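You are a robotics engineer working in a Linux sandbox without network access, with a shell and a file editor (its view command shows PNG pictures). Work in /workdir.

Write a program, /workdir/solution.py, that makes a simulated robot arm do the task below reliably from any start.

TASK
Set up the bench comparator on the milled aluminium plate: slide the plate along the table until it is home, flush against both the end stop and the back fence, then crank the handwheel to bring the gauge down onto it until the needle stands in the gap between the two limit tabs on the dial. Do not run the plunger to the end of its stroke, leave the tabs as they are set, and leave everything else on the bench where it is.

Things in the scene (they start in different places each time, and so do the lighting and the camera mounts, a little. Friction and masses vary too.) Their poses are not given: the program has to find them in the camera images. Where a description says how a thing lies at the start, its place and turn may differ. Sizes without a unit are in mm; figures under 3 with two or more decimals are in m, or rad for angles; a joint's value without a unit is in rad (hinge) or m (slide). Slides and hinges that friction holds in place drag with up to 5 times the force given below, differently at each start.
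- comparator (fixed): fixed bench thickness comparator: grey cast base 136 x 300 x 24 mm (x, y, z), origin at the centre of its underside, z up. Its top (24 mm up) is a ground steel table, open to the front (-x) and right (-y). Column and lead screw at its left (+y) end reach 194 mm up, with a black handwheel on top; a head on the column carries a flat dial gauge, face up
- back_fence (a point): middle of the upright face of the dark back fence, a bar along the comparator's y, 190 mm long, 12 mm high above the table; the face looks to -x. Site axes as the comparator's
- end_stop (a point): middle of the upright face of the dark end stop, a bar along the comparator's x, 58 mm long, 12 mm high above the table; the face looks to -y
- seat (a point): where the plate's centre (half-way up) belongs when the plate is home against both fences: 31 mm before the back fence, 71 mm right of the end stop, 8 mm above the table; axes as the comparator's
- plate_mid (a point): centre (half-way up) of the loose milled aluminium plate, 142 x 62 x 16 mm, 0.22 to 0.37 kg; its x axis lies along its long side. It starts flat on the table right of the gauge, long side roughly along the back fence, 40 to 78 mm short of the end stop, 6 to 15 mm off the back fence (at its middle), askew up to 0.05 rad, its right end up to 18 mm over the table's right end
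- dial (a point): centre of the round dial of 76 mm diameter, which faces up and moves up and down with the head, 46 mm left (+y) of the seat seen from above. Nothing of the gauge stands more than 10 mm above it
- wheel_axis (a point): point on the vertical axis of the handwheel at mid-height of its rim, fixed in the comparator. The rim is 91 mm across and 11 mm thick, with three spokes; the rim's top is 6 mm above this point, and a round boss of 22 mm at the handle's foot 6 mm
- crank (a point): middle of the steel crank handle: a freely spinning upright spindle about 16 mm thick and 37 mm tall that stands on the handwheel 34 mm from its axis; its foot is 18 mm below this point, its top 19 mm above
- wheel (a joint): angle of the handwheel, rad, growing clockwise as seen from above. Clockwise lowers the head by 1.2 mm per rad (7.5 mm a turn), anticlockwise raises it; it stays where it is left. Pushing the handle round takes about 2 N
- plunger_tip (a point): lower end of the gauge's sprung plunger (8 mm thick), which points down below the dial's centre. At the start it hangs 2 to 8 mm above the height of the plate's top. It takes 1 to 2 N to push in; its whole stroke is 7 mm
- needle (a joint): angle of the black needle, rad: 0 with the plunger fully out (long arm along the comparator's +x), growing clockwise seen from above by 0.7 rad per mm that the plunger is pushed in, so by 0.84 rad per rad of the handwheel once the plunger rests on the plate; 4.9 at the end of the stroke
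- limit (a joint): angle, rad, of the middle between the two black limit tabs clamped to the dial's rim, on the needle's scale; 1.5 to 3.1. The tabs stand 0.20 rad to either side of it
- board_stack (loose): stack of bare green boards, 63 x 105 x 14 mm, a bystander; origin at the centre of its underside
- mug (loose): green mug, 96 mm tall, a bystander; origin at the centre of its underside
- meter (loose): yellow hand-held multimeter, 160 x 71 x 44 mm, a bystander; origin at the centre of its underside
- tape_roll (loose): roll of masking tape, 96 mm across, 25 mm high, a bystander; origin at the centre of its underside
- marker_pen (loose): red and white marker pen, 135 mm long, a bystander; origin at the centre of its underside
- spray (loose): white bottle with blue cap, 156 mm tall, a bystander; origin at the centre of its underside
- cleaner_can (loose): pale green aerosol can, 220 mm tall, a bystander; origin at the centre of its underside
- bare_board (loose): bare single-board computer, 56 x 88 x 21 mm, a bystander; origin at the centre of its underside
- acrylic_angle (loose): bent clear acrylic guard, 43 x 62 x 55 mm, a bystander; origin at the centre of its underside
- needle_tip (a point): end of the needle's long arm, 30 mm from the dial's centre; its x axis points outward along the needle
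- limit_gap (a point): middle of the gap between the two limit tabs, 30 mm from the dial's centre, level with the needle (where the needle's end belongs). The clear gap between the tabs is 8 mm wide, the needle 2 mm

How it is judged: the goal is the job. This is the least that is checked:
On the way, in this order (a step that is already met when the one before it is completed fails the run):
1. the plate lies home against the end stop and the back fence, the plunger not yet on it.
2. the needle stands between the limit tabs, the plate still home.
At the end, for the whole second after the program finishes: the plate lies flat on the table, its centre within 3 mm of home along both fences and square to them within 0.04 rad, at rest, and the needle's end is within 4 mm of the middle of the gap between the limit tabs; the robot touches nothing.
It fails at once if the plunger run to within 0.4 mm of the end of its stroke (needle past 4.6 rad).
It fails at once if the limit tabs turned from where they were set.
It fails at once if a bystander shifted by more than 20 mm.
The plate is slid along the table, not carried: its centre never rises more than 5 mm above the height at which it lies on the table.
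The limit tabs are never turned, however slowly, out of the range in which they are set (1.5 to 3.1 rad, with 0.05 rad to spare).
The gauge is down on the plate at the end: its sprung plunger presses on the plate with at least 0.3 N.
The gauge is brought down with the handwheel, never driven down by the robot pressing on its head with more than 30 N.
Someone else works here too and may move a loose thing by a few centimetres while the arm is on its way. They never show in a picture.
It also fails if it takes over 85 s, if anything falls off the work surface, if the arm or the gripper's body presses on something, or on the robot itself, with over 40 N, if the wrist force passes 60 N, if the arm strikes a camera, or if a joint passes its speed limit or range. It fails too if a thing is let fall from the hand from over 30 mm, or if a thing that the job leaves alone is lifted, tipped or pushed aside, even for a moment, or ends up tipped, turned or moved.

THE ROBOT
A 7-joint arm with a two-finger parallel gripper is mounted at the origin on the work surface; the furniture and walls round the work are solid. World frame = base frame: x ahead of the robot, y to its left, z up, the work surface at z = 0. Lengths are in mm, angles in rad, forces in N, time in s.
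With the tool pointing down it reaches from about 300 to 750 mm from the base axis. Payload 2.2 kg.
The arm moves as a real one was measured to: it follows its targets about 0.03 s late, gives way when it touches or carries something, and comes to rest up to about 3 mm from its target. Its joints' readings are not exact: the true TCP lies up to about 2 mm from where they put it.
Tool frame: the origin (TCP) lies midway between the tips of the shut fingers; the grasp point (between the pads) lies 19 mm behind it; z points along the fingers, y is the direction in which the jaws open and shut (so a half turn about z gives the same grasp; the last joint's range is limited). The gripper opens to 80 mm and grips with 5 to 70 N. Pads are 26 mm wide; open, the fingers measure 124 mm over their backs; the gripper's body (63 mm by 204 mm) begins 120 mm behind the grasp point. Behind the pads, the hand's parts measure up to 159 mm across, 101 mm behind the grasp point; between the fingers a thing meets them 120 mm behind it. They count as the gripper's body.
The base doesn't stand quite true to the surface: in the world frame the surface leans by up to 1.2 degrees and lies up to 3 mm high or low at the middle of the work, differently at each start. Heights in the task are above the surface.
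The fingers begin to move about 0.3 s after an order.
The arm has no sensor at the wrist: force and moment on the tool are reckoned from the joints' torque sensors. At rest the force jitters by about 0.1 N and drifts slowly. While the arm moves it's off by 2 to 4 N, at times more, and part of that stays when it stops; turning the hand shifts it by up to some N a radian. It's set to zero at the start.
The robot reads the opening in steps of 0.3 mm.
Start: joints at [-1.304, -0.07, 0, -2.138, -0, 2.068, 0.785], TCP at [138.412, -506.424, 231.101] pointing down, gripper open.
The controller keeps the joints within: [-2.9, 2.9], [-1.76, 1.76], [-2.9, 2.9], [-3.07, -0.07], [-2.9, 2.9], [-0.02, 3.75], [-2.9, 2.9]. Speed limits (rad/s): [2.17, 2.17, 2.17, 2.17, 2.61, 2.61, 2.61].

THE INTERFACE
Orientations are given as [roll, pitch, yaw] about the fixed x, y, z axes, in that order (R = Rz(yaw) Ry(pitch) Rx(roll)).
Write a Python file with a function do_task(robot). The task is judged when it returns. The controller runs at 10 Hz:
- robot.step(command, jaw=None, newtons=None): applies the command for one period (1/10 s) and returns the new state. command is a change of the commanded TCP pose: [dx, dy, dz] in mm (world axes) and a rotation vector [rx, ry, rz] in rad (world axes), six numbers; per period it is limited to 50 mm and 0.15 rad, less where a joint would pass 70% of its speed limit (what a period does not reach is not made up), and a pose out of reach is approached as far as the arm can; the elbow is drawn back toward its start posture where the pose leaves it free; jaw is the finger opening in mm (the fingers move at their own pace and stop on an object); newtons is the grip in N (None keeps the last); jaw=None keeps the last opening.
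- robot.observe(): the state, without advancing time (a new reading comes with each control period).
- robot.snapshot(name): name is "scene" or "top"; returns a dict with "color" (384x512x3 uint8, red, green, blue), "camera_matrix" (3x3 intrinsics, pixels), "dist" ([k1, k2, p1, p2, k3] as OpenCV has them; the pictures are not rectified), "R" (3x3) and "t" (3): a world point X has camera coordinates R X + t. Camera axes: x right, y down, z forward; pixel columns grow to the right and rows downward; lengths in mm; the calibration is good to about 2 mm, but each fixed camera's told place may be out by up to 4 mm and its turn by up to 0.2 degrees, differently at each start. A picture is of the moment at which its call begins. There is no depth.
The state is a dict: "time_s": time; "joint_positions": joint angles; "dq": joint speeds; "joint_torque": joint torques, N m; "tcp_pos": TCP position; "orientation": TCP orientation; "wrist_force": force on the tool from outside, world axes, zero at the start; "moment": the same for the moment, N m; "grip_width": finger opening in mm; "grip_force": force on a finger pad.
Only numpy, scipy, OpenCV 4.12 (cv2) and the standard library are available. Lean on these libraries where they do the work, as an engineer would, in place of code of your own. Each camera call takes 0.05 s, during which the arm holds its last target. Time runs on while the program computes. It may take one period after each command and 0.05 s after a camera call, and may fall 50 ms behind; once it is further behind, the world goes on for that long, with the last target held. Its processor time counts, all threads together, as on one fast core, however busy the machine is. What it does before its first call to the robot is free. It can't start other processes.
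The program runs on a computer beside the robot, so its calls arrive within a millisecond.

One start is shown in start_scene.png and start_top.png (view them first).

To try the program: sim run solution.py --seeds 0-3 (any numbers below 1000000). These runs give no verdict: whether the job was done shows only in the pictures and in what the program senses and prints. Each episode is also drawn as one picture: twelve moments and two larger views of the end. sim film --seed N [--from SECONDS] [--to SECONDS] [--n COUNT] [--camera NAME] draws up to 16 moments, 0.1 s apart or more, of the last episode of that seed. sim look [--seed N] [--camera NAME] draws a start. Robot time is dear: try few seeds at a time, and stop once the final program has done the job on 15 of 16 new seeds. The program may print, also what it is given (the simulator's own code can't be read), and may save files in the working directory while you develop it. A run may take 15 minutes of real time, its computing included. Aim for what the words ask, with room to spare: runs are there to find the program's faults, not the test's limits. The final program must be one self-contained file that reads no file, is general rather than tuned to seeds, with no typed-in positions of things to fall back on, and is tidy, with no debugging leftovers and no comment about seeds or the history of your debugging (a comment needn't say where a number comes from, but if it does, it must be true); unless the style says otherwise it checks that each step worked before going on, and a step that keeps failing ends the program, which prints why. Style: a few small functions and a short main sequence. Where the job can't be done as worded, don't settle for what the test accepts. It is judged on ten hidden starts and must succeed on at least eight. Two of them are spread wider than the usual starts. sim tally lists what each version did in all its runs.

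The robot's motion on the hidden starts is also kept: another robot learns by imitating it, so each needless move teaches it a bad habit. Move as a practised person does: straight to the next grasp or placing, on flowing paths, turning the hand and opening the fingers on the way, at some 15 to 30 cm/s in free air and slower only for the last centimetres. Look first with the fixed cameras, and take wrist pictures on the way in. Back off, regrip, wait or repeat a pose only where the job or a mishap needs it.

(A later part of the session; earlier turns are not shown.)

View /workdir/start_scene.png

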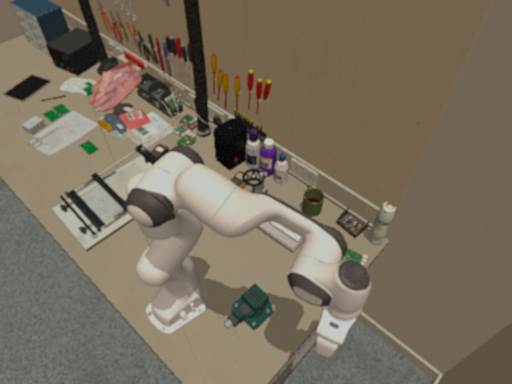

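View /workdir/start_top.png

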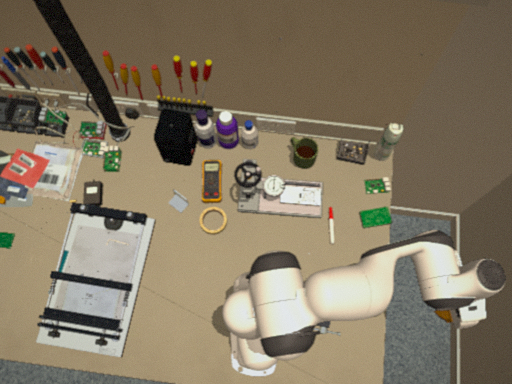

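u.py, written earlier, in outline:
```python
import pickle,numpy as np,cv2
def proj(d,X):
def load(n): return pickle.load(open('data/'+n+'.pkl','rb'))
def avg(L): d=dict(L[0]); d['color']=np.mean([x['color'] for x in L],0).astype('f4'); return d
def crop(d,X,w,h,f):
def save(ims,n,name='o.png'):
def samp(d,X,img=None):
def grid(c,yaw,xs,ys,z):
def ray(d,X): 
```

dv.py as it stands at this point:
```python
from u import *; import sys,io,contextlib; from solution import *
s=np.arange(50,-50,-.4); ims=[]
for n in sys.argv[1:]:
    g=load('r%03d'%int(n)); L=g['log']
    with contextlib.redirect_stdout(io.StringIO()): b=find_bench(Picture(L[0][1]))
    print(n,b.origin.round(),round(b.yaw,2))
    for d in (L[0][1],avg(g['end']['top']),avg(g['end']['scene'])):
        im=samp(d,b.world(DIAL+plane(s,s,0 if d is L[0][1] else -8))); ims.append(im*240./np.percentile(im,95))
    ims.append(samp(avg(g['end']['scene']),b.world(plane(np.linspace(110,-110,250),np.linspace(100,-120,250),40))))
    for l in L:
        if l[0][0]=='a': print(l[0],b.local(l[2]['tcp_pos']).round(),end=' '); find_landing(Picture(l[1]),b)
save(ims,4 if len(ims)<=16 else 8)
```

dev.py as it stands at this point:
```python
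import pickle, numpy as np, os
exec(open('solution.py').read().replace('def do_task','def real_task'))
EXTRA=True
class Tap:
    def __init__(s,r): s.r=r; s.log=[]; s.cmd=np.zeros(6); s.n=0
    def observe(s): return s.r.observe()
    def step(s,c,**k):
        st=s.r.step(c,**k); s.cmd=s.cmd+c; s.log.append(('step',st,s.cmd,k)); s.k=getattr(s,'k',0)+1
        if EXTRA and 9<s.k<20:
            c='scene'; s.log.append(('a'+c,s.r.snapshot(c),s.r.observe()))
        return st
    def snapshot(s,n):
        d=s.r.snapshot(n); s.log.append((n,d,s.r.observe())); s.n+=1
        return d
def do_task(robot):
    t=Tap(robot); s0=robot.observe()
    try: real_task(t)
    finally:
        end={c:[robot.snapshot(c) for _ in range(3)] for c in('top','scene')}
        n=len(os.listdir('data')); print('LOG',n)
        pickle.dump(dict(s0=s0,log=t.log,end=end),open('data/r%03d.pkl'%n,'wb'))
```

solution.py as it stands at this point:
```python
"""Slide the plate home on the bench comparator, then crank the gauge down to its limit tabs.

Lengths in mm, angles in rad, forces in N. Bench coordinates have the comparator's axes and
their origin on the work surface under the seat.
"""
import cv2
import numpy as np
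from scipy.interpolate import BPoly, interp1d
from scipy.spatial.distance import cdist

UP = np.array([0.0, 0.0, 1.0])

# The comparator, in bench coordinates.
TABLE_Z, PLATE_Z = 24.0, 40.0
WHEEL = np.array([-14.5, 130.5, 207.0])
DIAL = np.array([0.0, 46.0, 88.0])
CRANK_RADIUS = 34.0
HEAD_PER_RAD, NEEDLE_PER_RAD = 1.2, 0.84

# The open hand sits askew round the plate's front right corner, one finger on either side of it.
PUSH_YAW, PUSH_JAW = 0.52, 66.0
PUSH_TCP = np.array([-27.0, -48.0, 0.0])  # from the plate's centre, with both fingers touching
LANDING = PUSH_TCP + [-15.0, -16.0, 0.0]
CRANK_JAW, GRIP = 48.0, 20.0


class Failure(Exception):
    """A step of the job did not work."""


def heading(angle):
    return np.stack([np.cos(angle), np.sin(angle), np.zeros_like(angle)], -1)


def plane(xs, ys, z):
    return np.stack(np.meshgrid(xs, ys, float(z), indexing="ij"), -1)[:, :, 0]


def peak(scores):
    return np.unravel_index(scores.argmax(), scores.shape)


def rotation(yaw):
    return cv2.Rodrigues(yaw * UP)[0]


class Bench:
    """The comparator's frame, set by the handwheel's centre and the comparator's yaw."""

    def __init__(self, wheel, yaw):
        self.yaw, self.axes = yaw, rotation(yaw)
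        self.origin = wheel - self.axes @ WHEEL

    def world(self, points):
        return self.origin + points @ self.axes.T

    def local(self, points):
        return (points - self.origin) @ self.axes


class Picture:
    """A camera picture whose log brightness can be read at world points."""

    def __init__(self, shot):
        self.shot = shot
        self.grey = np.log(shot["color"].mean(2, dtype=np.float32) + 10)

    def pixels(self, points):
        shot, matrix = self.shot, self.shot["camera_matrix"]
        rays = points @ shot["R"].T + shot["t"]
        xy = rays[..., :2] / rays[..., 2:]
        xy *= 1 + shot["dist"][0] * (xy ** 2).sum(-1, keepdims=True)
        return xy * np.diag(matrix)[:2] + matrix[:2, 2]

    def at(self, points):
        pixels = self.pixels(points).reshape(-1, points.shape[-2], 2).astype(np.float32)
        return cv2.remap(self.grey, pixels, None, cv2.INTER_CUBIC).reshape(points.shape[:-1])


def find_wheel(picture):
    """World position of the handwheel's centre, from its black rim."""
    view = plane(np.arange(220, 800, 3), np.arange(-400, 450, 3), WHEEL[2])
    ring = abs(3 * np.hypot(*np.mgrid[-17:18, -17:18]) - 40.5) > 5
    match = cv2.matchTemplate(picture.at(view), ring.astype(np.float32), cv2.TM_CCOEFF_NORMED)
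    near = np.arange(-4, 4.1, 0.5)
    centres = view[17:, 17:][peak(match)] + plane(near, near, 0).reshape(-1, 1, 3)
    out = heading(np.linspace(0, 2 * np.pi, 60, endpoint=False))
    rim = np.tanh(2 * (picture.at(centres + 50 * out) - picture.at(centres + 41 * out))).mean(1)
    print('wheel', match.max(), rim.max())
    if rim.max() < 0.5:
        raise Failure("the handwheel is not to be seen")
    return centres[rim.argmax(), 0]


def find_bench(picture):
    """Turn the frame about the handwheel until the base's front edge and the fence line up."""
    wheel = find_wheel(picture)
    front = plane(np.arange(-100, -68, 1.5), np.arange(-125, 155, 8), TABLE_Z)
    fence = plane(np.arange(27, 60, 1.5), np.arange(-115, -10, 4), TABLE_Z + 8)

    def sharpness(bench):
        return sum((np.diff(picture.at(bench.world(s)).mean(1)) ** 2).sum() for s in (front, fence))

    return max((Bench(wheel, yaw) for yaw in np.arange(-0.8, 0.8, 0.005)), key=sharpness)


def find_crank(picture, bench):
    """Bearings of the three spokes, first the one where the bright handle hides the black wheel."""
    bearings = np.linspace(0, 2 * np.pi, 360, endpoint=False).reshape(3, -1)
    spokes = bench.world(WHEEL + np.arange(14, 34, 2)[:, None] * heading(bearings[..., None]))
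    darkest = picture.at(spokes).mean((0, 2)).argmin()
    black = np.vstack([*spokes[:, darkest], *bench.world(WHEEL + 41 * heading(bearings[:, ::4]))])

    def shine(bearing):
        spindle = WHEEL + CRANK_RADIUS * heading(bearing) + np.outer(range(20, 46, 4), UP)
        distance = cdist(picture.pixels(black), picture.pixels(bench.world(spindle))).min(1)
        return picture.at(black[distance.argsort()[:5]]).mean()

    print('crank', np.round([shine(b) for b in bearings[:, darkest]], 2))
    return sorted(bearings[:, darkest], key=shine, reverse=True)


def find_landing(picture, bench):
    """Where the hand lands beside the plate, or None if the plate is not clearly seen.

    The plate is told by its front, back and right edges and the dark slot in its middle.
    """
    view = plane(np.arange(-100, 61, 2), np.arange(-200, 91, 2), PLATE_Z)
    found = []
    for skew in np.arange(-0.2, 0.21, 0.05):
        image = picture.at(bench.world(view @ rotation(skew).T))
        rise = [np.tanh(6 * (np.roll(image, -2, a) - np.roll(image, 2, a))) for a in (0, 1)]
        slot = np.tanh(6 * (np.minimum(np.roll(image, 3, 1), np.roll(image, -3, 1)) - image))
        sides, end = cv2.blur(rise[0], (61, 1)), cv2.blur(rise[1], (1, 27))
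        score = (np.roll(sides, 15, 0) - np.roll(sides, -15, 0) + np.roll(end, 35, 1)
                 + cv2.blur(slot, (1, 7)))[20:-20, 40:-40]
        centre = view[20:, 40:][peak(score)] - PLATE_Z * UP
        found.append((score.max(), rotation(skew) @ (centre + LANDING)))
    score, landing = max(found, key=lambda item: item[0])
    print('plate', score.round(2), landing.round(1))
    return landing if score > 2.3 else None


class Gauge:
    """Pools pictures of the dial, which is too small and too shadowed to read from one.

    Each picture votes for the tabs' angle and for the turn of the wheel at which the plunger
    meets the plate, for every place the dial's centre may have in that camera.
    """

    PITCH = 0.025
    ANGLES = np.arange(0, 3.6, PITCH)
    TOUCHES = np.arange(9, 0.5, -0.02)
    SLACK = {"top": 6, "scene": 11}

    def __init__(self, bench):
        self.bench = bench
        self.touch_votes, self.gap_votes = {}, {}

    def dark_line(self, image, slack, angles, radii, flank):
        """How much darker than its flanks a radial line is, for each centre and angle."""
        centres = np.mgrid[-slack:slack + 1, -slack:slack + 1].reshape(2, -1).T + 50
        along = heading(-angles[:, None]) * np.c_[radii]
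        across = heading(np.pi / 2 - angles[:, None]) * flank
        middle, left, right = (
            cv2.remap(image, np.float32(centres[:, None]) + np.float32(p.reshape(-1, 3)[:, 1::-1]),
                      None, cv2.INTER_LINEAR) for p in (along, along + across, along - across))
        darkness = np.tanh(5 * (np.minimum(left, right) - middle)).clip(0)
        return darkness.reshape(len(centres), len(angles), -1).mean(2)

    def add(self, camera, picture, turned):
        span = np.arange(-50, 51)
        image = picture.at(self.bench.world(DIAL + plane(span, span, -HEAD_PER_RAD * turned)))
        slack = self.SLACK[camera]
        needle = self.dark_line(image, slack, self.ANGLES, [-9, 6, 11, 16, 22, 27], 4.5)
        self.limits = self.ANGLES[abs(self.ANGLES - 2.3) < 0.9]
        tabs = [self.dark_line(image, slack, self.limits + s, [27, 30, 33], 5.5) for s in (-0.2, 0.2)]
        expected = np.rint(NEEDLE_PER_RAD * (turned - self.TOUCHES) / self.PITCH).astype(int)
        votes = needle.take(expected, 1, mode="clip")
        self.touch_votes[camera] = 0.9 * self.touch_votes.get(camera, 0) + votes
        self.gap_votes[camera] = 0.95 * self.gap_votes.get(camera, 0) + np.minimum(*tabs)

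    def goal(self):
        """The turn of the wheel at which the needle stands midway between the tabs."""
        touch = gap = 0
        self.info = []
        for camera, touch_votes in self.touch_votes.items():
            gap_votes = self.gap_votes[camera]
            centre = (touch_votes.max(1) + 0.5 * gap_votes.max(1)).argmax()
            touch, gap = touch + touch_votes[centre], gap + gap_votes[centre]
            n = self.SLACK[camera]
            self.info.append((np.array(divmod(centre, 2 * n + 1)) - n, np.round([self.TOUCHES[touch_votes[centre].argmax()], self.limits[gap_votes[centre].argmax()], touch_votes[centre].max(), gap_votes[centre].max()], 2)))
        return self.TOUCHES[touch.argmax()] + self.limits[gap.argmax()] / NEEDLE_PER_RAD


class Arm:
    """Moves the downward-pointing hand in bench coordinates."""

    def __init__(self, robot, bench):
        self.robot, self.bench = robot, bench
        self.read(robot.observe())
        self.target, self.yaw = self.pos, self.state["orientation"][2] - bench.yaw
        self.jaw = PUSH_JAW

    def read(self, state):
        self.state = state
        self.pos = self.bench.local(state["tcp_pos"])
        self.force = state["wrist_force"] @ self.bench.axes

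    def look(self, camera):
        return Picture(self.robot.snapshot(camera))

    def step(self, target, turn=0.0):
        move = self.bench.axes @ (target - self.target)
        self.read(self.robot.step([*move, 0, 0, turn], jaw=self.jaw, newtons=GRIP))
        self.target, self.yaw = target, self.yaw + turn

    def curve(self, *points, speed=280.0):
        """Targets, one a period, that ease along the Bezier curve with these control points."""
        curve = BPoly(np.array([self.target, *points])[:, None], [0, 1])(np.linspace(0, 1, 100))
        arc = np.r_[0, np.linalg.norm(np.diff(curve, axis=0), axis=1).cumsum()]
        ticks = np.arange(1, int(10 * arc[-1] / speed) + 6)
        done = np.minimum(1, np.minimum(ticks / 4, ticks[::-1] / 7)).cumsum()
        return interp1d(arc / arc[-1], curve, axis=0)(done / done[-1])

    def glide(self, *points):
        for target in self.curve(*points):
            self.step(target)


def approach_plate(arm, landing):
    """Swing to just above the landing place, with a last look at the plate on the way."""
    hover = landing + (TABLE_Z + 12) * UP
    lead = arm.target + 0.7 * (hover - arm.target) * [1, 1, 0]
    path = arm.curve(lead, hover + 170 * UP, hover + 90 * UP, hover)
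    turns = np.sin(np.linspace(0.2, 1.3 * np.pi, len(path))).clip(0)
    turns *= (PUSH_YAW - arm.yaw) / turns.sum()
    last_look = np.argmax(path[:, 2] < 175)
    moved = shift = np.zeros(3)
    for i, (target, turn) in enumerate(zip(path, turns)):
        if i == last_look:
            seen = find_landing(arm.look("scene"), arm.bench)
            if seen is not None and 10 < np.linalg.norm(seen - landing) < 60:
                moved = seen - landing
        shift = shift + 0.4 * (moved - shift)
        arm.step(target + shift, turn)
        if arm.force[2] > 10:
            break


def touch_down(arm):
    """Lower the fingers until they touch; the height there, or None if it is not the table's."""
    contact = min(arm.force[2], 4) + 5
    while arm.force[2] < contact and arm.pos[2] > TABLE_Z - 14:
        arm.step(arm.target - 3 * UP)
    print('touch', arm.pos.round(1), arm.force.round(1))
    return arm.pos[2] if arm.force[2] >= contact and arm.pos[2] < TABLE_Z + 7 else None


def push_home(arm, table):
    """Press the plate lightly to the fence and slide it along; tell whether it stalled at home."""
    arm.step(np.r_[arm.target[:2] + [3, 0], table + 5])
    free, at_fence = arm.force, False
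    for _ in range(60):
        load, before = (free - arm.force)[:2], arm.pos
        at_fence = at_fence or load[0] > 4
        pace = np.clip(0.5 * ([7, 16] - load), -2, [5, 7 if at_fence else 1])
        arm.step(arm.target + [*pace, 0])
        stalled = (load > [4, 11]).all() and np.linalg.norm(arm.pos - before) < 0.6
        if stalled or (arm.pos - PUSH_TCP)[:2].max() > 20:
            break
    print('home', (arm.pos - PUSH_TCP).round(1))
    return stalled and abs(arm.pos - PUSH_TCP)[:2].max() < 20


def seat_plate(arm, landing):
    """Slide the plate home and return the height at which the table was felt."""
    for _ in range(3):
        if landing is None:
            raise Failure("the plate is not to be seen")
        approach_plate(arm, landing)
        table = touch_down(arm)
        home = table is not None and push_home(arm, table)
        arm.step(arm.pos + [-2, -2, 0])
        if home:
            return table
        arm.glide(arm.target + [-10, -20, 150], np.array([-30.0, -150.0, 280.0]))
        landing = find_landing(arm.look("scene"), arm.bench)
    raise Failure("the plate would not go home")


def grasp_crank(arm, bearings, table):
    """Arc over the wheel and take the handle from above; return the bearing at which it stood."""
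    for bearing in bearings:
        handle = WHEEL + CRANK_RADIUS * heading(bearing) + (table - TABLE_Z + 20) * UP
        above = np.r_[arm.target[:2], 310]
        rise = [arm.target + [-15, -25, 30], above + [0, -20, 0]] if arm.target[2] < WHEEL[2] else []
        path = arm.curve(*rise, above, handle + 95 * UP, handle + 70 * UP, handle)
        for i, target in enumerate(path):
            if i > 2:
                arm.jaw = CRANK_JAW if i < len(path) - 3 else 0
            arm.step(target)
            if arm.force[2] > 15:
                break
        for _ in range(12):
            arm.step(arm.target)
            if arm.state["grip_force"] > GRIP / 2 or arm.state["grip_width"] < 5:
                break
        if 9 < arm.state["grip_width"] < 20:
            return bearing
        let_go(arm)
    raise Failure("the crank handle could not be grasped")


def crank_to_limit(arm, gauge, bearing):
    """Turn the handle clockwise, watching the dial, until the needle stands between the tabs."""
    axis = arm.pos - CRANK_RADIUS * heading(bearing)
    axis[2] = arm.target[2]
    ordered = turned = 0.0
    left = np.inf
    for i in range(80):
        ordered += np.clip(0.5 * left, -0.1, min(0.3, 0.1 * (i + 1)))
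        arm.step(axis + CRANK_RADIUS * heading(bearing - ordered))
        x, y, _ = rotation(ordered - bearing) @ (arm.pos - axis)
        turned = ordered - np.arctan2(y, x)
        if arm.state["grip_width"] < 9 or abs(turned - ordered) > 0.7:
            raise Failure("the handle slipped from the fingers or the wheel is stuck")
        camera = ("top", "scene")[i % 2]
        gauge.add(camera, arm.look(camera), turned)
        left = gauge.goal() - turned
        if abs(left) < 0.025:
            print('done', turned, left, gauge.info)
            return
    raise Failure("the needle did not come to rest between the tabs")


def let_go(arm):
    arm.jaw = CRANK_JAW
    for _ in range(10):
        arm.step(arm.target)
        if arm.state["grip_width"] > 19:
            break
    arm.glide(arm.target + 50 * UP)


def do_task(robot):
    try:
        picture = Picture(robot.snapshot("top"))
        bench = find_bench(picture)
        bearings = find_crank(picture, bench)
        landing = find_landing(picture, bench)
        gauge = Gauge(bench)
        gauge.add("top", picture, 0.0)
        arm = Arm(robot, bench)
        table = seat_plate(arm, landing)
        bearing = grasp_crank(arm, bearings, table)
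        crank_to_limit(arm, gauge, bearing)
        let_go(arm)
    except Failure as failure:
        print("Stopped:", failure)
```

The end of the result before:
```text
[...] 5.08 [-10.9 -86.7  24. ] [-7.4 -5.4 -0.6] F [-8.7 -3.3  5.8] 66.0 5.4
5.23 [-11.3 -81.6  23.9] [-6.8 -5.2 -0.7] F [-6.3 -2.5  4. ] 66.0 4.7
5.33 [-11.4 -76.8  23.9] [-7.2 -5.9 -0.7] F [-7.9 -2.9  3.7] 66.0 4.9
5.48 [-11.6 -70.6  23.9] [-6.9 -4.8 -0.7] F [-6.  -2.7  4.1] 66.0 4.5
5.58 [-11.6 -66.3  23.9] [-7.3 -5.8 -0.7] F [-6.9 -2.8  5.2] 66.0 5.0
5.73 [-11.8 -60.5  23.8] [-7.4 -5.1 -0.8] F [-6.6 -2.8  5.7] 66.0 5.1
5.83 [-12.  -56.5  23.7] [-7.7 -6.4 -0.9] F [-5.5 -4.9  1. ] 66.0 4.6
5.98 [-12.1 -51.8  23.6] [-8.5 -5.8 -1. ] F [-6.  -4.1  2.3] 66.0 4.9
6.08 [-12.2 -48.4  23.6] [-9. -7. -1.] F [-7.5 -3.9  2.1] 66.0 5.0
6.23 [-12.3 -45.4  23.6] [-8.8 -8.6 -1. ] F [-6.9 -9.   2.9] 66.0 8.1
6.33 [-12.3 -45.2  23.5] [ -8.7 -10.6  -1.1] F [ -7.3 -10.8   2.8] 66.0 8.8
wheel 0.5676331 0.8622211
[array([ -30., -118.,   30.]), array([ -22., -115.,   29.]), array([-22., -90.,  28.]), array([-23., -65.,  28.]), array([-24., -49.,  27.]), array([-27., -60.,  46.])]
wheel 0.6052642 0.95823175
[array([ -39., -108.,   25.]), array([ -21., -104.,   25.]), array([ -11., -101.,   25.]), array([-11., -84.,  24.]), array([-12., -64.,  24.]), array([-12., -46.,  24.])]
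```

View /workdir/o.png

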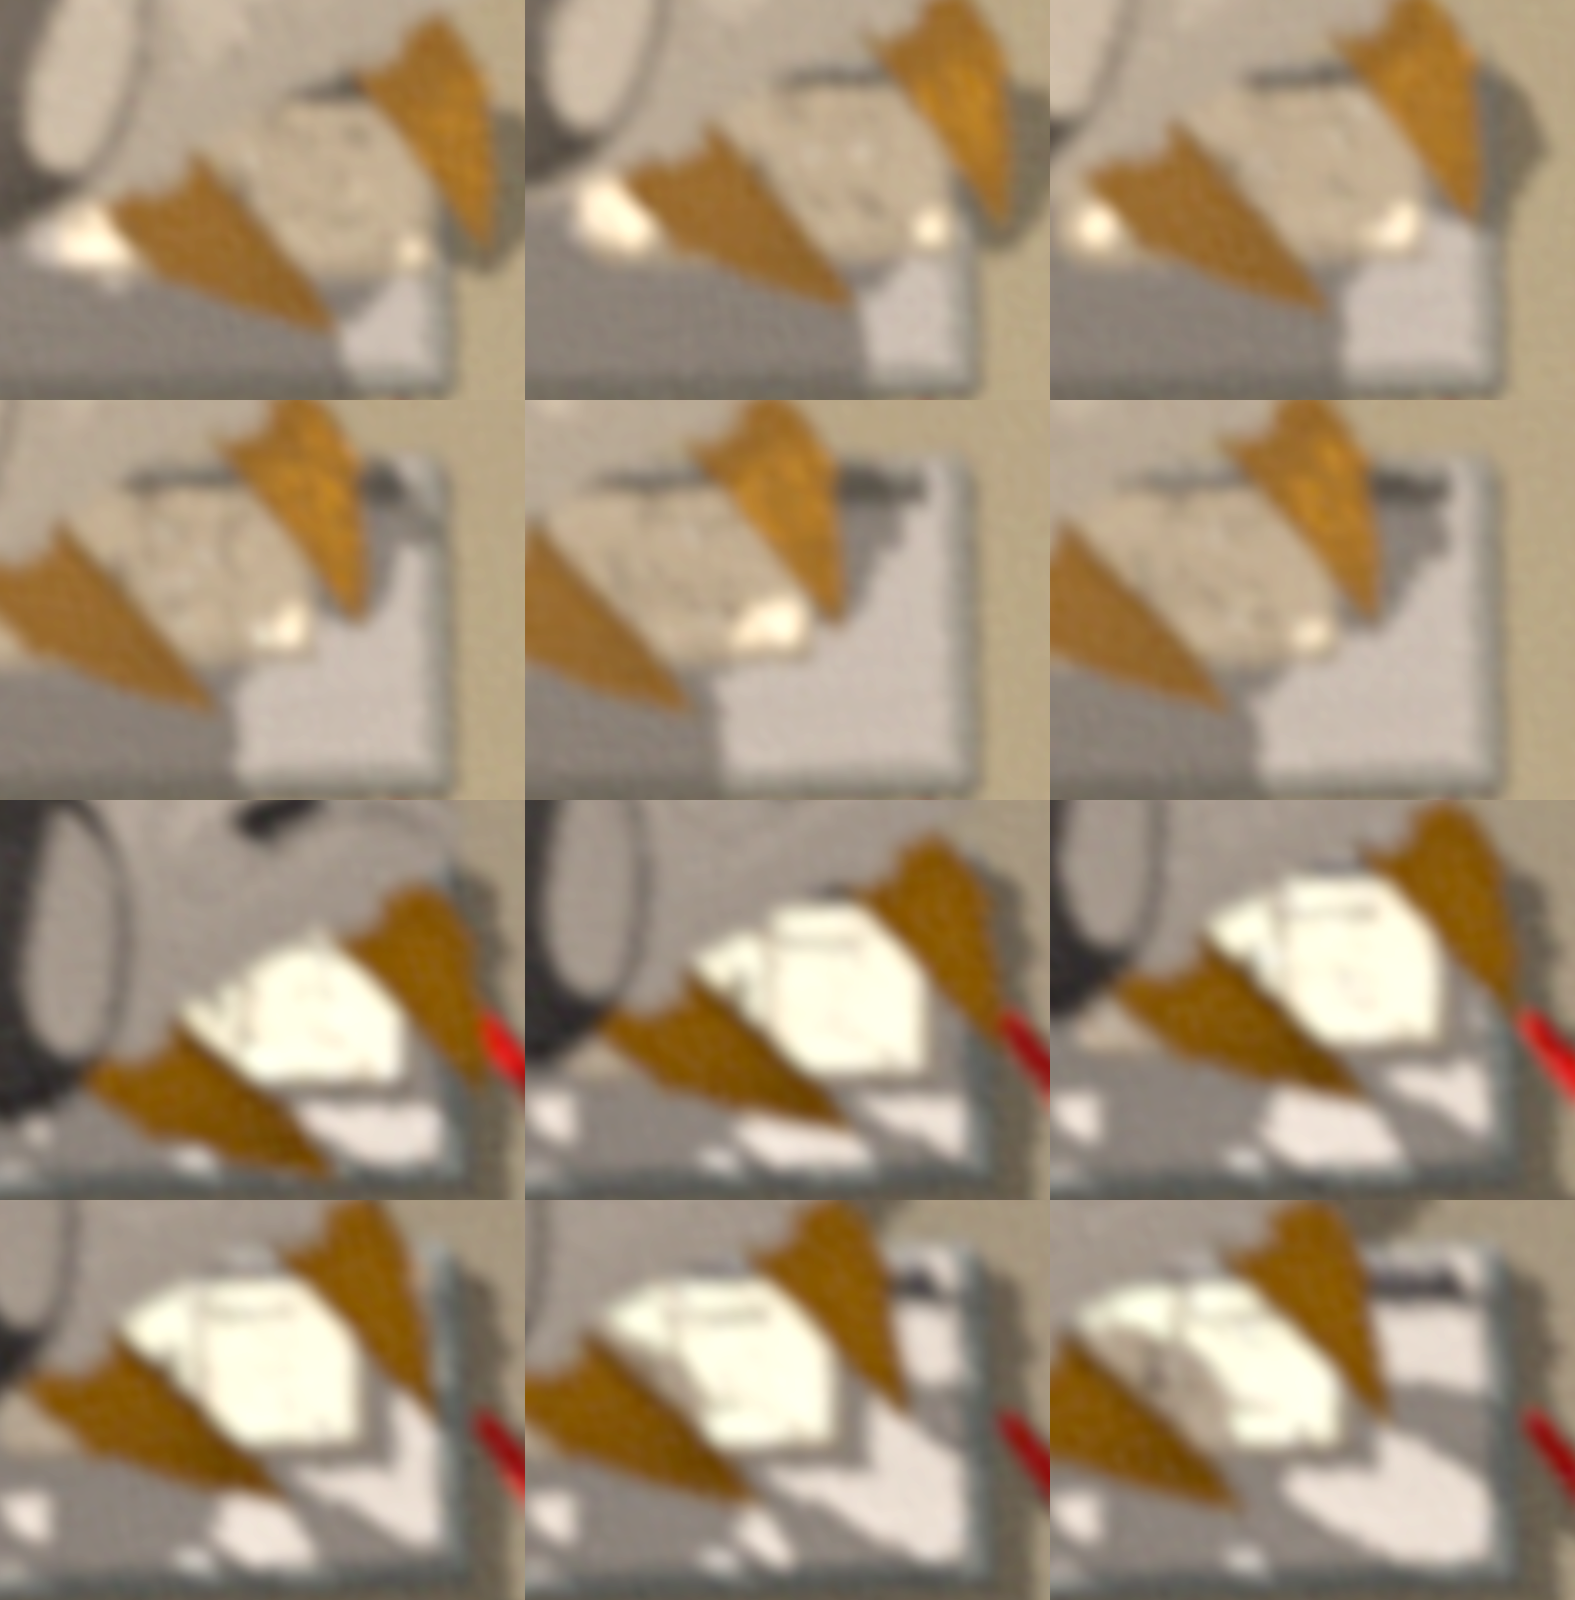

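```bash
cd /workdir; python3 -c "
from u import *
ims=[]
for n in ['s004','s005','s006','s007','r009','r010','r011','r012','r013']:
  g=load(n)
  a,b=(avg(g['first']['top']),avg(g['last']['top'])) if n[0]=='s' else (g['log'][0][1],avg(g['end']['top']))
  a=a['color'].astype('f4');b=b['color']
  ims.append(cv2.resize(np.stack([a.mean(2),b.mean(2),b.mean(2)],-1)[90:300,130:430],None,fx=2,fy=2))
save(ims,3)"
```

View /workdir/o.png

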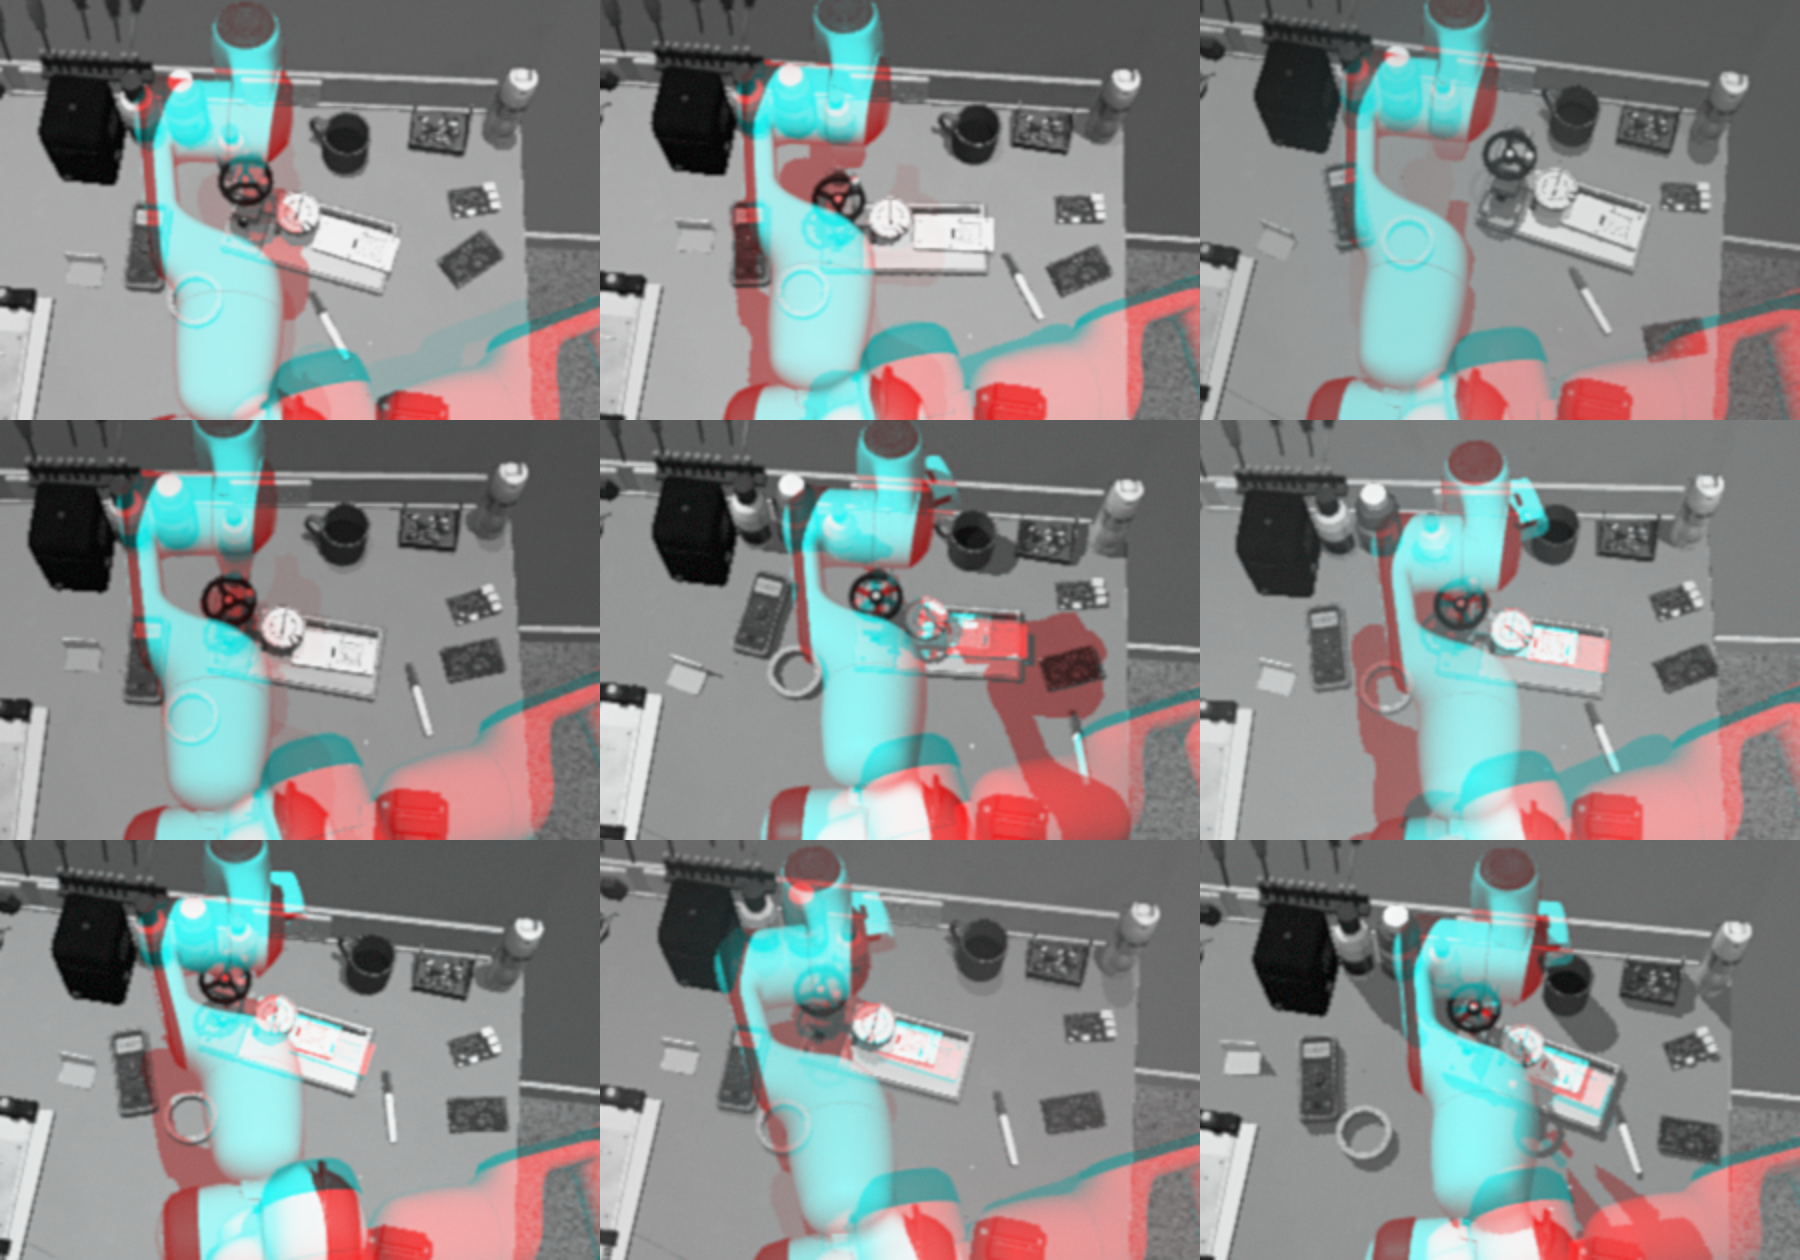

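```bash
cd /workdir; cat > t3.py <<'E'
from u import *; from solution import *; import io,contextlib
def scores(picture,bench,sk=(-.05,0,.05)):
    view = plane(np.arange(-84, 53, 2), np.arange(-200, 91, 2), PLATE_Z); S=[];C=[]
    for skew in sk:
        v=view @ rotation(skew).T
        image = picture.at(bench.world(v))
        rise = [np.tanh(6 * (np.roll(image, -2, a) - np.roll(image, 2, a))) for a in (0, 1)]
        slot = np.tanh(6 * (np.minimum(np.roll(image, 3, 1), np.roll(image, -3, 1)) - image))
        sides, end = cv2.blur(rise[0], (61, 1)), cv2.blur(rise[1], (1, 27))
        S.append((np.roll(sides, 15, 0) - np.roll(sides, -15, 0) + np.roll(end, 35, 1) + cv2.blur(slot, (1, 7)))[20:-20, 40:-40]);C.append(v[20:-20,40:-40,:2])
    return np.array(S),np.array(C)
for n in ['r009','r010','r011','r012','r013','s004','s005','s006','s007']:
    g=load(n)
    first=g['log'][0][1] if n[0]=='r' else g['first']['top'][0]
    with contextlib.redirect_stdout(io.StringIO()): b=find_bench(Picture(first))
    S,C=scores(Picture(first),b); old=C[peak(S)]; print(n,old.round())
    fr=[(l[1],l[2]) for l in g['log'] if l[0]=='ascene'] if n[0]=='r' else [(l['scene'],l['s']) for l in g['log'][9:24] if 'scene' in l]
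    for d,s in fr:
        S,C=scores(Picture(d),b); near=lambda o:S[np.linalg.norm(C-o,axis=-1)<9].max()
        print('   ',b.local(s['tcp_pos']).round(),(C[peak(S)]-old).round(),'%.2f'%S.max(),'false %.2f'%(S.max()-near(old)),'gain',np.round([S.max()-near(old+o) for o in([0,25],[0,-25],[22,0])],2))
E
python3 t3.py
```

```text
r009 [-13. -63.]
    [ -58. -132.  120.] [-5. -7.] 1.73 false 0.00 gain [0.87 0.32 1.52]
    [ -55. -128.   96.] [-9. 14.] 1.60 false 0.15 gain [0.6  0.26 1.13]
    [ -53. -127.   77.] [-6. -6.] 1.28 false 0.00 gain [0.65 0.28 0.64]
    [ -53. -127.   60.] [-5. -9.] 1.56 false 0.09 gain [1.12 1.03 0.82]
    [ -53. -127.   48.] [-3. -9.] 1.59 false 0.02 gain [0.78 1.1  1.06]
    [ -53. -127.   41.] [-3. -9.] 1.63 false 0.07 gain [0.57 0.77 0.79]
    [ -52. -127.   37.] [-5. -9.] 1.66 false 0.07 gain [0.72 0.51 0.8 ]
    [ -52. -127.   35.] [-5. -9.] 1.62 false 0.12 gain [0.85 0.41 0.57]
    [ -52. -127.   32.] [-5. -9.] 1.66 false 0.16 gain [1.11 0.44 0.69]
    [ -52. -127.   29.] [-7. -9.] 1.65 false 0.20 gain [1.3  0.49 0.52]
r010 [ -6. -58.]
    [-125. -254.  217.] [-41.  -4.] 1.74 false 0.15 gain [0.51 1.82 2.2 ]
    [-114. -236.  212.] [-40.  24.] 1.49 false 0.39 gain [0.13 0.91 1.23]
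    [-100. -211.  206.] [ 3. -4.] 1.87 false 0.00 gain [1.14 0.91 1.42]
    [ -88. -189.  197.] [ 2. -6.] 1.90 false 0.00 gain [1.59 0.94 1.27]
    [ -76. -168.  184.] [2. 0.] 1.99 false 0.00 gain [1.15 1.36 1.81]
    [ -67. -153.  169.] [1. 2.] 1.44 false 0.00 gain [0.43 0.35 1.47]
    [ -57. -134.  144.] [-41.  -6.] 1.59 false 0.30 gain [0.56 0.51 1.9 ]
    [ -53. -128.  119.] [-41.  -6.] 1.45 false 0.15 gain [0.87 0.79 1.73]
    [ -50. -124.   95.] [4. 2.] 1.65 false 0.00 gain [0.91 0.85 1.49]
    [ -49. -122.   76.] [4. 2.] 1.74 false 0.00 gain [1.01 0.75 1.39]
r011 [ -7. -70.]
    [-162. -351.  223.] [-37.  -2.] 1.73 false 1.78 gain [1.75 1.01 1.57]
    [-153. -331.  221.] [-40.  -4.] 1.70 false 0.83 gain [1.91 1.03 1.36]
    [-139. -305.  217.] [-40.  -2.] 2.52 false 0.78 gain [2.09 1.35 2.71]
    [-127. -281.  214.] [-40.  -2.] 2.02 false 0.70 gain [0.73 1.74 2.71]
    [-116. -256.  209.] [-40.  -4.] 2.11 false 1.08 gain [0.99 1.92 1.42]
    [-104. -232.  202.] [-40.  -2.] 2.13 false 0.63 gain [2.07 1.56 1.8 ]
    [ -92. -209.  193.] [-40.  -2.] 2.27 false 0.58 gain [2.2  1.65 1.98]
    [ -81. -187.  181.] [-1. -4.] 2.35 false 0.00 gain [1.58 1.56 2.52]
    [ -72. -169.  167.] [-40.  -2.] 2.10 false 0.53 gain [0.9  0.61 2.27]
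    [ -63. -147.  144.] [-0. -2.] 2.72 false 0.00 gain [1.43 1.13 3.1 ]
r012 [-12. -45.]
    [-152. -340.  224.] [-38. -72.] 1.47 false 1.49 gain [1.43 0.22 1.37]
    [-144. -319.  221.] [-35. -26.] 1.67 false 0.62 gain [1.76 0.67 0.95]
    [-132. -291.  217.] [-8.  1.] 1.75 false 0.00 gain [0.76 0.9  1.73]
    [-122. -266.  214.] [-6.  2.] 1.30 false 0.00 gain [0.06 1.17 1.93]
    [-112. -240.  209.] [ -2. -25.] 1.06 false 0.68 gain [0.23 0.   1.15]
    [-102. -215.  202.] [-35. -18.] 1.55 false 0.45 gain [1.86 0.11 1.16]
    [ -92. -190.  194.] [-34.   4.] 1.72 false 0.16 gain [1.58 0.09 1.87]
    [ -83. -167.  182.] [-4. -1.] 1.73 false 0.00 gain [0.47 0.24 1.15]
    [ -75. -149.  168.] [ -3. -22.] 1.75 false 0.57 gain [0.84 0.   1.08]
    [ -67. -126.  145.] [ -4. -15.] 1.91 false 0.20 gain [1.36 0.05 1.66]
r013 [ -8. -46.]
    [-106. -268.  218.] [-4. -1.] 2.27 false 0.00 gain [1.21 1.14 2.45]
    [ -98. -247.  213.] [-39. -22.] 1.99 false 0.36 gain [0.72 1.45 3.01]
    [ -88. -218.  207.] [-39. -22.] 2.04 false 1.45 gain [1.   0.67 2.15]
    [ -80. -193.  199.] [ -3. -19.] 2.07 false 0.25 gain [1.85 0.   2.07]
    [ -72. -168.  187.] [ 0. -2.] 2.22 false 0.00 gain [1.67 0.92 2.77]
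    [ -65. -150.  172.] [-39. -22.] 1.83 false 0.14 gain [1.01 0.25 2.25]
    [ -58. -127.  148.] [0. 0.] 2.07 false 0.00 gain [1.01 0.45 2.29]
    [ -54. -118.  123.] [  5. -12.] 2.02 false 0.38 gain [1.47 0.39 2.48]
    [ -52. -113.   98.] [  3. -14.] 1.95 false 0.23 gain [1.43 0.22 1.81]
    [ -51. -111.   78.] [-0. -2.] 2.06 false 0.00 gain [1.45 0.22 1.81]
s004 [ -8. -64.]
    [-110. -363.  259.] [-39.  -4.] 2.27 false 0.68 gain [1.64 1.81 1.89]
    [ -85. -310.  268.] [2. 2.] 3.45 false 0.00 gain [1.65 1.97 3.18]
    [ -61. -258.  277.] [2. 2.] 3.48 false 0.00 gain [1.68 1.97 3.43]
    [ -38. -211.  285.] [2. 2.] 3.49 false 0.00 gain [1.71 1.93 3.3 ]
    [ -20. -172.  292.] [2. 2.] 3.35 false 0.00 gain [1.19 2.01 3.24]
    [  -7. -145.  297.] [2. 2.] 3.37 false 0.00 gain [1.54 1.82 3.23]
    [  -1. -132.  299.] [2. 0.] 3.13 false 0.00 gain [1.32 1.55 3.32]
    [  -0. -125.  300.] [2. 0.] 3.42 false 0.00 gain [1.71 1.82 3.26]
s005 [ -8. -66.]
    [-207. -328.  259.] [-2.  0.] 3.50 false 0.00 gain [1.73 1.78 2.91]
    [-167. -285.  268.] [0. 0.] 3.58 false 0.00 gain [1.75 1.85 3.39]
    [-128. -243.  277.] [0. 0.] 3.56 false 0.00 gain [1.65 1.61 3.16]
    [ -93. -205.  285.] [0. 0.] 3.51 false 0.00 gain [1.77 1.82 3.25]
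    [ -63. -173.  292.] [0. 0.] 3.50 false 0.00 gain [1.68 1.78 3.47]
    [ -42. -151.  297.] [0. 0.] 3.48 false 0.00 gain [1.65 1.9  3.12]
    [ -33. -141.  299.] [0. 0.] 3.39 false 0.00 gain [1.61 1.85 3.07]
    [ -30. -135.  300.] [0. 0.] 3.37 false 0.00 gain [1.59 1.73 2.97]
s006 [ -8. -52.]
    [-183. -271.  259.] [-3.  0.] 1.31 false 0.00 gain [0.5  0.34 1.54]
    [-155. -220.  268.] [-2.  4.] 1.94 false 0.00 gain [0.87 0.98 2.42]
    [-128. -169.  277.] [-3. 27.] 1.95 false 0.80 gain [0.   1.45 2.07]
    [-103. -123.  285.] [0. 2.] 3.35 false 0.00 gain [1.81 2.03 2.46]
    [-83. -85. 292.] [0. 4.] 3.45 false 0.00 gain [1.62 1.9  2.72]
    [-69. -59. 297.] [0. 4.] 3.45 false 0.00 gain [1.64 1.89 2.85]
    [-62. -46. 299.] [0. 4.] 3.44 false 0.00 gain [1.64 1.88 2.8 ]
    [-61. -39. 300.] [0. 4.] 3.45 false 0.00 gain [1.62 1.9  2.84]
s007 [-10. -45.]
    [-125. -359.  259.] [-6. -1.] 3.33 false 0.00 gain [2.   0.74 2.57]
    [ -95. -309.  268.] [-6. -1.] 3.36 false 0.00 gain [2.   0.7  3.03]
    [ -66. -259.  277.] [-6. -1.] 3.23 false 0.00 gain [1.83 0.66 2.69]
    [ -40. -214.  285.] [-6. -1.] 3.20 false 0.00 gain [2.14 1.15 2.84]
    [ -18. -177.  292.] [-6. -1.] 2.66 false 0.00 gain [0.85 0.64 2.51]
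    [  -3. -151.  297.] [-6. -1.] 2.56 false 0.00 gain [1.18 0.54 2.65]
    [   5. -139.  299.] [-6. -3.] 2.50 false 0.00 gain [1.07 0.38 3.43]
    [   6. -132.  300.] [ -6. -17.] 2.36 false 0.25 gain [1.02 0.12 3.06]
```

```bash
cd /workdir; python3 - <<'E'
s=open('solution.py').read()
s=s.replace("[-27.0, -48.0, 0.0]","[-22.0, -47.5, 0.0]").replace("[-15.0, -16.0, 0.0]","[-17.0, -16.0, 0.0]")
s=s.replace("np.arange(-100, 61, 2)","np.arange(-82, 57, 2)")
s=s.replace("def find_landing(picture, bench):","def find_landing(picture, bench, least_score=2.2):").replace("score > 2.3","score > least_score")
a=s.index("def approach_plate"); b=s.index("def touch_down")
s=s[:a]+'''def approach_plate(arm, landing):
    """Arc to just above the landing place, with a last look at the plate from the top of the arc."""
    hover = landing + (TABLE_Z + 11) * UP
    lead = np.r_[0.4 * arm.target[:2] + 0.6 * hover[:2], 320]
    path = arm.curve(lead, hover + 350 * UP, hover + 130 * UP, hover)
    turns = np.sin(np.linspace(0.2, 1.3 * np.pi, len(path))).clip(0)
    turns *= (PUSH_YAW - arm.yaw) / turns.sum()
    last_look = np.argmax(np.linalg.norm((path - hover)[:, :2], axis=1) < 90)
    moved = shift = np.zeros(3)
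    for i, (target, turn) in enumerate(zip(path, turns)):
        if i == last_look:
            print('look at', arm.pos.round())
            seen = find_landing(arm.look("scene"), arm.bench, least_score=2.9)
            if seen is not None and np.linalg.norm(seen - landing) > 10:
                moved = seen - landing
        shift = shift + 0.3 * (moved - shift)
        arm.step(target + shift, turn)
        if arm.force[2] > 10:
            break


'''+s[b:]
s=s.replace('''    """Slide the plate home and return the height at which the table was felt."""''','''    """Slide the plate home; return how far from its place in the picture the seat was felt."""''')
s=s.replace('''        arm.step(arm.pos + [-2, -2, 0])
        if home:
            return table
''','''        stall = arm.pos - PUSH_TCP
        arm.step(arm.pos + [-2, -2, 0])
        if home:
            return np.r_[stall[:2], table - TABLE_Z]
''').replace("np.array([-30.0, -150.0, 280.0])","np.array([-50.0, -220.0, 290.0])")
s=s.replace("def grasp_crank(arm, bearings, table):","def grasp_crank(arm, bearings, felt):").replace("        handle = WHEEL + CRANK_RADIUS * heading(bearing) + (table - TABLE_Z + 20) * UP\n","        handle = wheel + CRANK_RADIUS * heading(bearing) + 19 * UP\n").replace("    for bearing in bearings:\n        handle","    wheel = WHEEL + felt * [0.5, 0.5, 1]  # sideways, sight and touch are about equally good\n    for bearing in bearings:\n        handle")
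s=s.replace("table = seat_plate","felt = seat_plate").replace("bearings, table)","bearings, felt)")
open('solution.py','w').write(s)
s=open('dev.py').read()
s=s.replace("EXTRA=True","EXTRA=False").replace("        n=len(os","""        for i in range(14): robot.step([-22,-30,0,0,0,0] if i>1 else [0,0,15,0,0,0])
        end['away']=[robot.snapshot('top') for _ in range(4)]
        n=len(os""").replace("n=len(os.listdir('data')); print","n=len(os.listdir('data')); print")
open('dev.py','w').write(s)
E
cat > dv.py <<'E'
from u import *; import sys,io,contextlib; from solution import *
s=np.arange(48,-48,-.33); ims=[]
for n in sys.argv[1:]:
    g=load('r%03d'%int(n)); L=g['log']
    with contextlib.redirect_stdout(io.StringIO()): b=find_bench(Picture(L[0][1]))
    print(n,b.origin.round(),round(b.yaw,2))
    d=avg(g['end']['away'])
    im=samp(d,b.world(DIAL+plane(s,s,-8))); ims.append(im*240./np.percentile(im,95))
    ims.append(samp(d,b.world(plane(np.linspace(110,-110,len(s)),np.linspace(100,-120,len(s)),40))))
save(ims,6)
E
sim run dev.py --seeds 20-25; python3 dv.py 17 18 19 20 21 22
```

View /workdir/o.png

```text
seed 20: ran (17.07 s, 0.07 s of it while the program computed)
  peaks (forces smoothed over 0.04 s; joint_speed as a share of its limit): {'wrist_N': 12.12, 'joint_speed': 0.4}
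  printed:
    wheel 0.5374008 0.8681068
    crank [5.04 3.68 3.78]
    plate 3.52 [ -45.3 -115.9    0. ]
    look at [-111. -203.  301.]
    plate 2.65 [ -45.  -109.5    0. ]
    touch [ -45.6 -116.1   26.2] [-5.8 -7.1 11.7]
    home [-0.   0.6 29.5]
    done 7.927692652806609 0.015640680526791684 [(array([-3,  4]), array([5.86, 1.75, 5.85, 9.37])), (array([5, 9]), array([5.84, 1.72, 2.88, 2.39]))]
    LOG 18
seed 21: ran (14.72 s, 0.07 s of it while the program computed)
  peaks (forces smoothed over 0.04 s; joint_speed as a share of its limit): {'wrist_N': 17.63, 'joint_speed': 0.34}
  printed:
    wheel 0.56950164 0.9042224
    crank [4.25 4.33 4.14]
    plate 3.5 [ -47.  -111.5    0. ]
    look at [-106. -210.  302.]
    plate 3.44 [ -47.  -107.5    0. ]
    touch [ -47.5 -111.5   28.1] [-2.4  0.5  7.4]
    home [-5.8 -8.4 31.4]
    done 5.609868495465236 0.01608388548728179 [(array([-2,  0]), array([2.62, 2.53, 4.57, 6.06])), (array([1, 0]), array([2.64, 2.55, 1.87, 3.63]))]
    LOG 17
seed 22: ran (16.02 s, 0.07 s of it while the program computed)
  peaks (forces smoothed over 0.04 s; joint_speed as a share of its limit): {'wrist_N': 16.11, 'joint_speed': 0.44}
  printed:
    wheel 0.5500971 0.9132147
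    crank [3.9  3.93 4.81]
    plate 3.8 [ -41.1 -119.7    0. ]
    look at [ -86. -226.  300.]
    plate 3.4 [ -49.1 -120.1    0. ]
    touch [ -41.3 -120.1   23.2] [-1.1  0.5 10.1]
    home [-1.1  0.8 26.8]
    done 6.869523763072925 0.018809570260511776 [(array([-1,  2]), array([4.18, 2.28, 5.23, 6.11])), (array([ 0, -4]), array([4.18, 2.3 , 2.21, 3.68]))]
    LOG 20
seed 23: ran (15.47 s, 0.07 s of it while the program computed)
  peaks (forces smoothed over 0.04 s; joint_speed as a share of its limit): {'wrist_N': 16.75, 'joint_speed': 0.35}
  printed:
    wheel 0.50422025 0.843895
    crank [3.57 3.63 5.12]
    plate 3.49 [ -47.  -113.5    0. ]
    look at [ -95. -212.  302.]
    plate 2.84 [ -49.  -107.5    0. ]
    touch [ -47.5 -113.6   28.1] [-10.    4.1   6.8]
    home [-3.3  0.7 31.3]
    done 6.434901493708085 -0.015853874660354705 [(array([-2,  2]), array([3.76, 2.25, 4.09, 7.33])), (array([ 6, -2]), array([3.86, 2.18, 1.58, 5.14]))]
    LOG 19
seed 24: ran (18.08 s, 0.08 s of it while the program computed)
  peaks (forces smoothed over 0.04 s; joint_speed as a share of its limit): {'wrist_N': 15.74, 'joint_speed': 0.4}
  printed:
    wheel 0.53206366 0.88672334
    crank [4.53 4.22 3.95]
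    plate 3.64 [ -47.  -135.5    0. ]
    look at [-129. -215.  301.]
    plate 3.58 [ -47.8 -146.1    0. ]
    touch [ -48.1 -146.2   19.9] [ 0.1 -1.7  7.4]
    home [ 5.  -5.9 23.5]
    done 9.446940136622455 0.0023455776633056757 [(array([1, 3]), array([6.8 , 2.2 , 4.85, 8.9 ])), (array([-4,  1]), array([6.9 , 2.15, 2.17, 4.5 ]))]
    LOG 21
seed 25: ran (18.22 s, 0.07 s of it while the program computed)
  peaks (forces smoothed over 0.04 s; joint_speed as a share of its limit): {'wrist_N': 16.35, 'joint_speed': 0.43}
  printed:
    wheel 0.57472736 0.89410645
    crank [4.25 4.51 4.24]
    plate 3.9 [ -45.  -137.5    0. ]
    look at [-125. -225.  301.]
    plate 3.68 [ -45.  -141.5    0. ]
    touch [ -45.4 -137.6   25. ] [-2.8  0.6  7.6]
    home [ 6.5 -0.7 28.3]
    done 10.276399861831107 0.009076328645120313 [(array([-1,  3]), array([ 7.24,  2.58,  4.23, 10.16])), (array([-2,  5]), array([7.2 , 2.6 , 2.69, 6.17]))]
    LOG 22
seed 20 drawn, picture: /workdir/pics/film_23_20.png
seed 21 drawn, picture: /workdir/pics/film_23_21.png
seed 22 drawn, picture: /workdir/pics/film_23_22.png
seed 23 drawn, picture: /workdir/pics/film_23_23.png
seed 24 drawn, picture: /workdir/pics/film_23_24.png
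seed 25 drawn, picture: /workdir/pics/film_23_25.png
6 run
17 [ 496. -137.    0.] -0.26
18 [475. -95.   0.] -0.1
19 [ 455. -110.    0.] -0.23
20 [488. -51.   0.] -0.27
21 [457. -57.   0.] 0.07
22 [453. -40.   0.] 0.04
```

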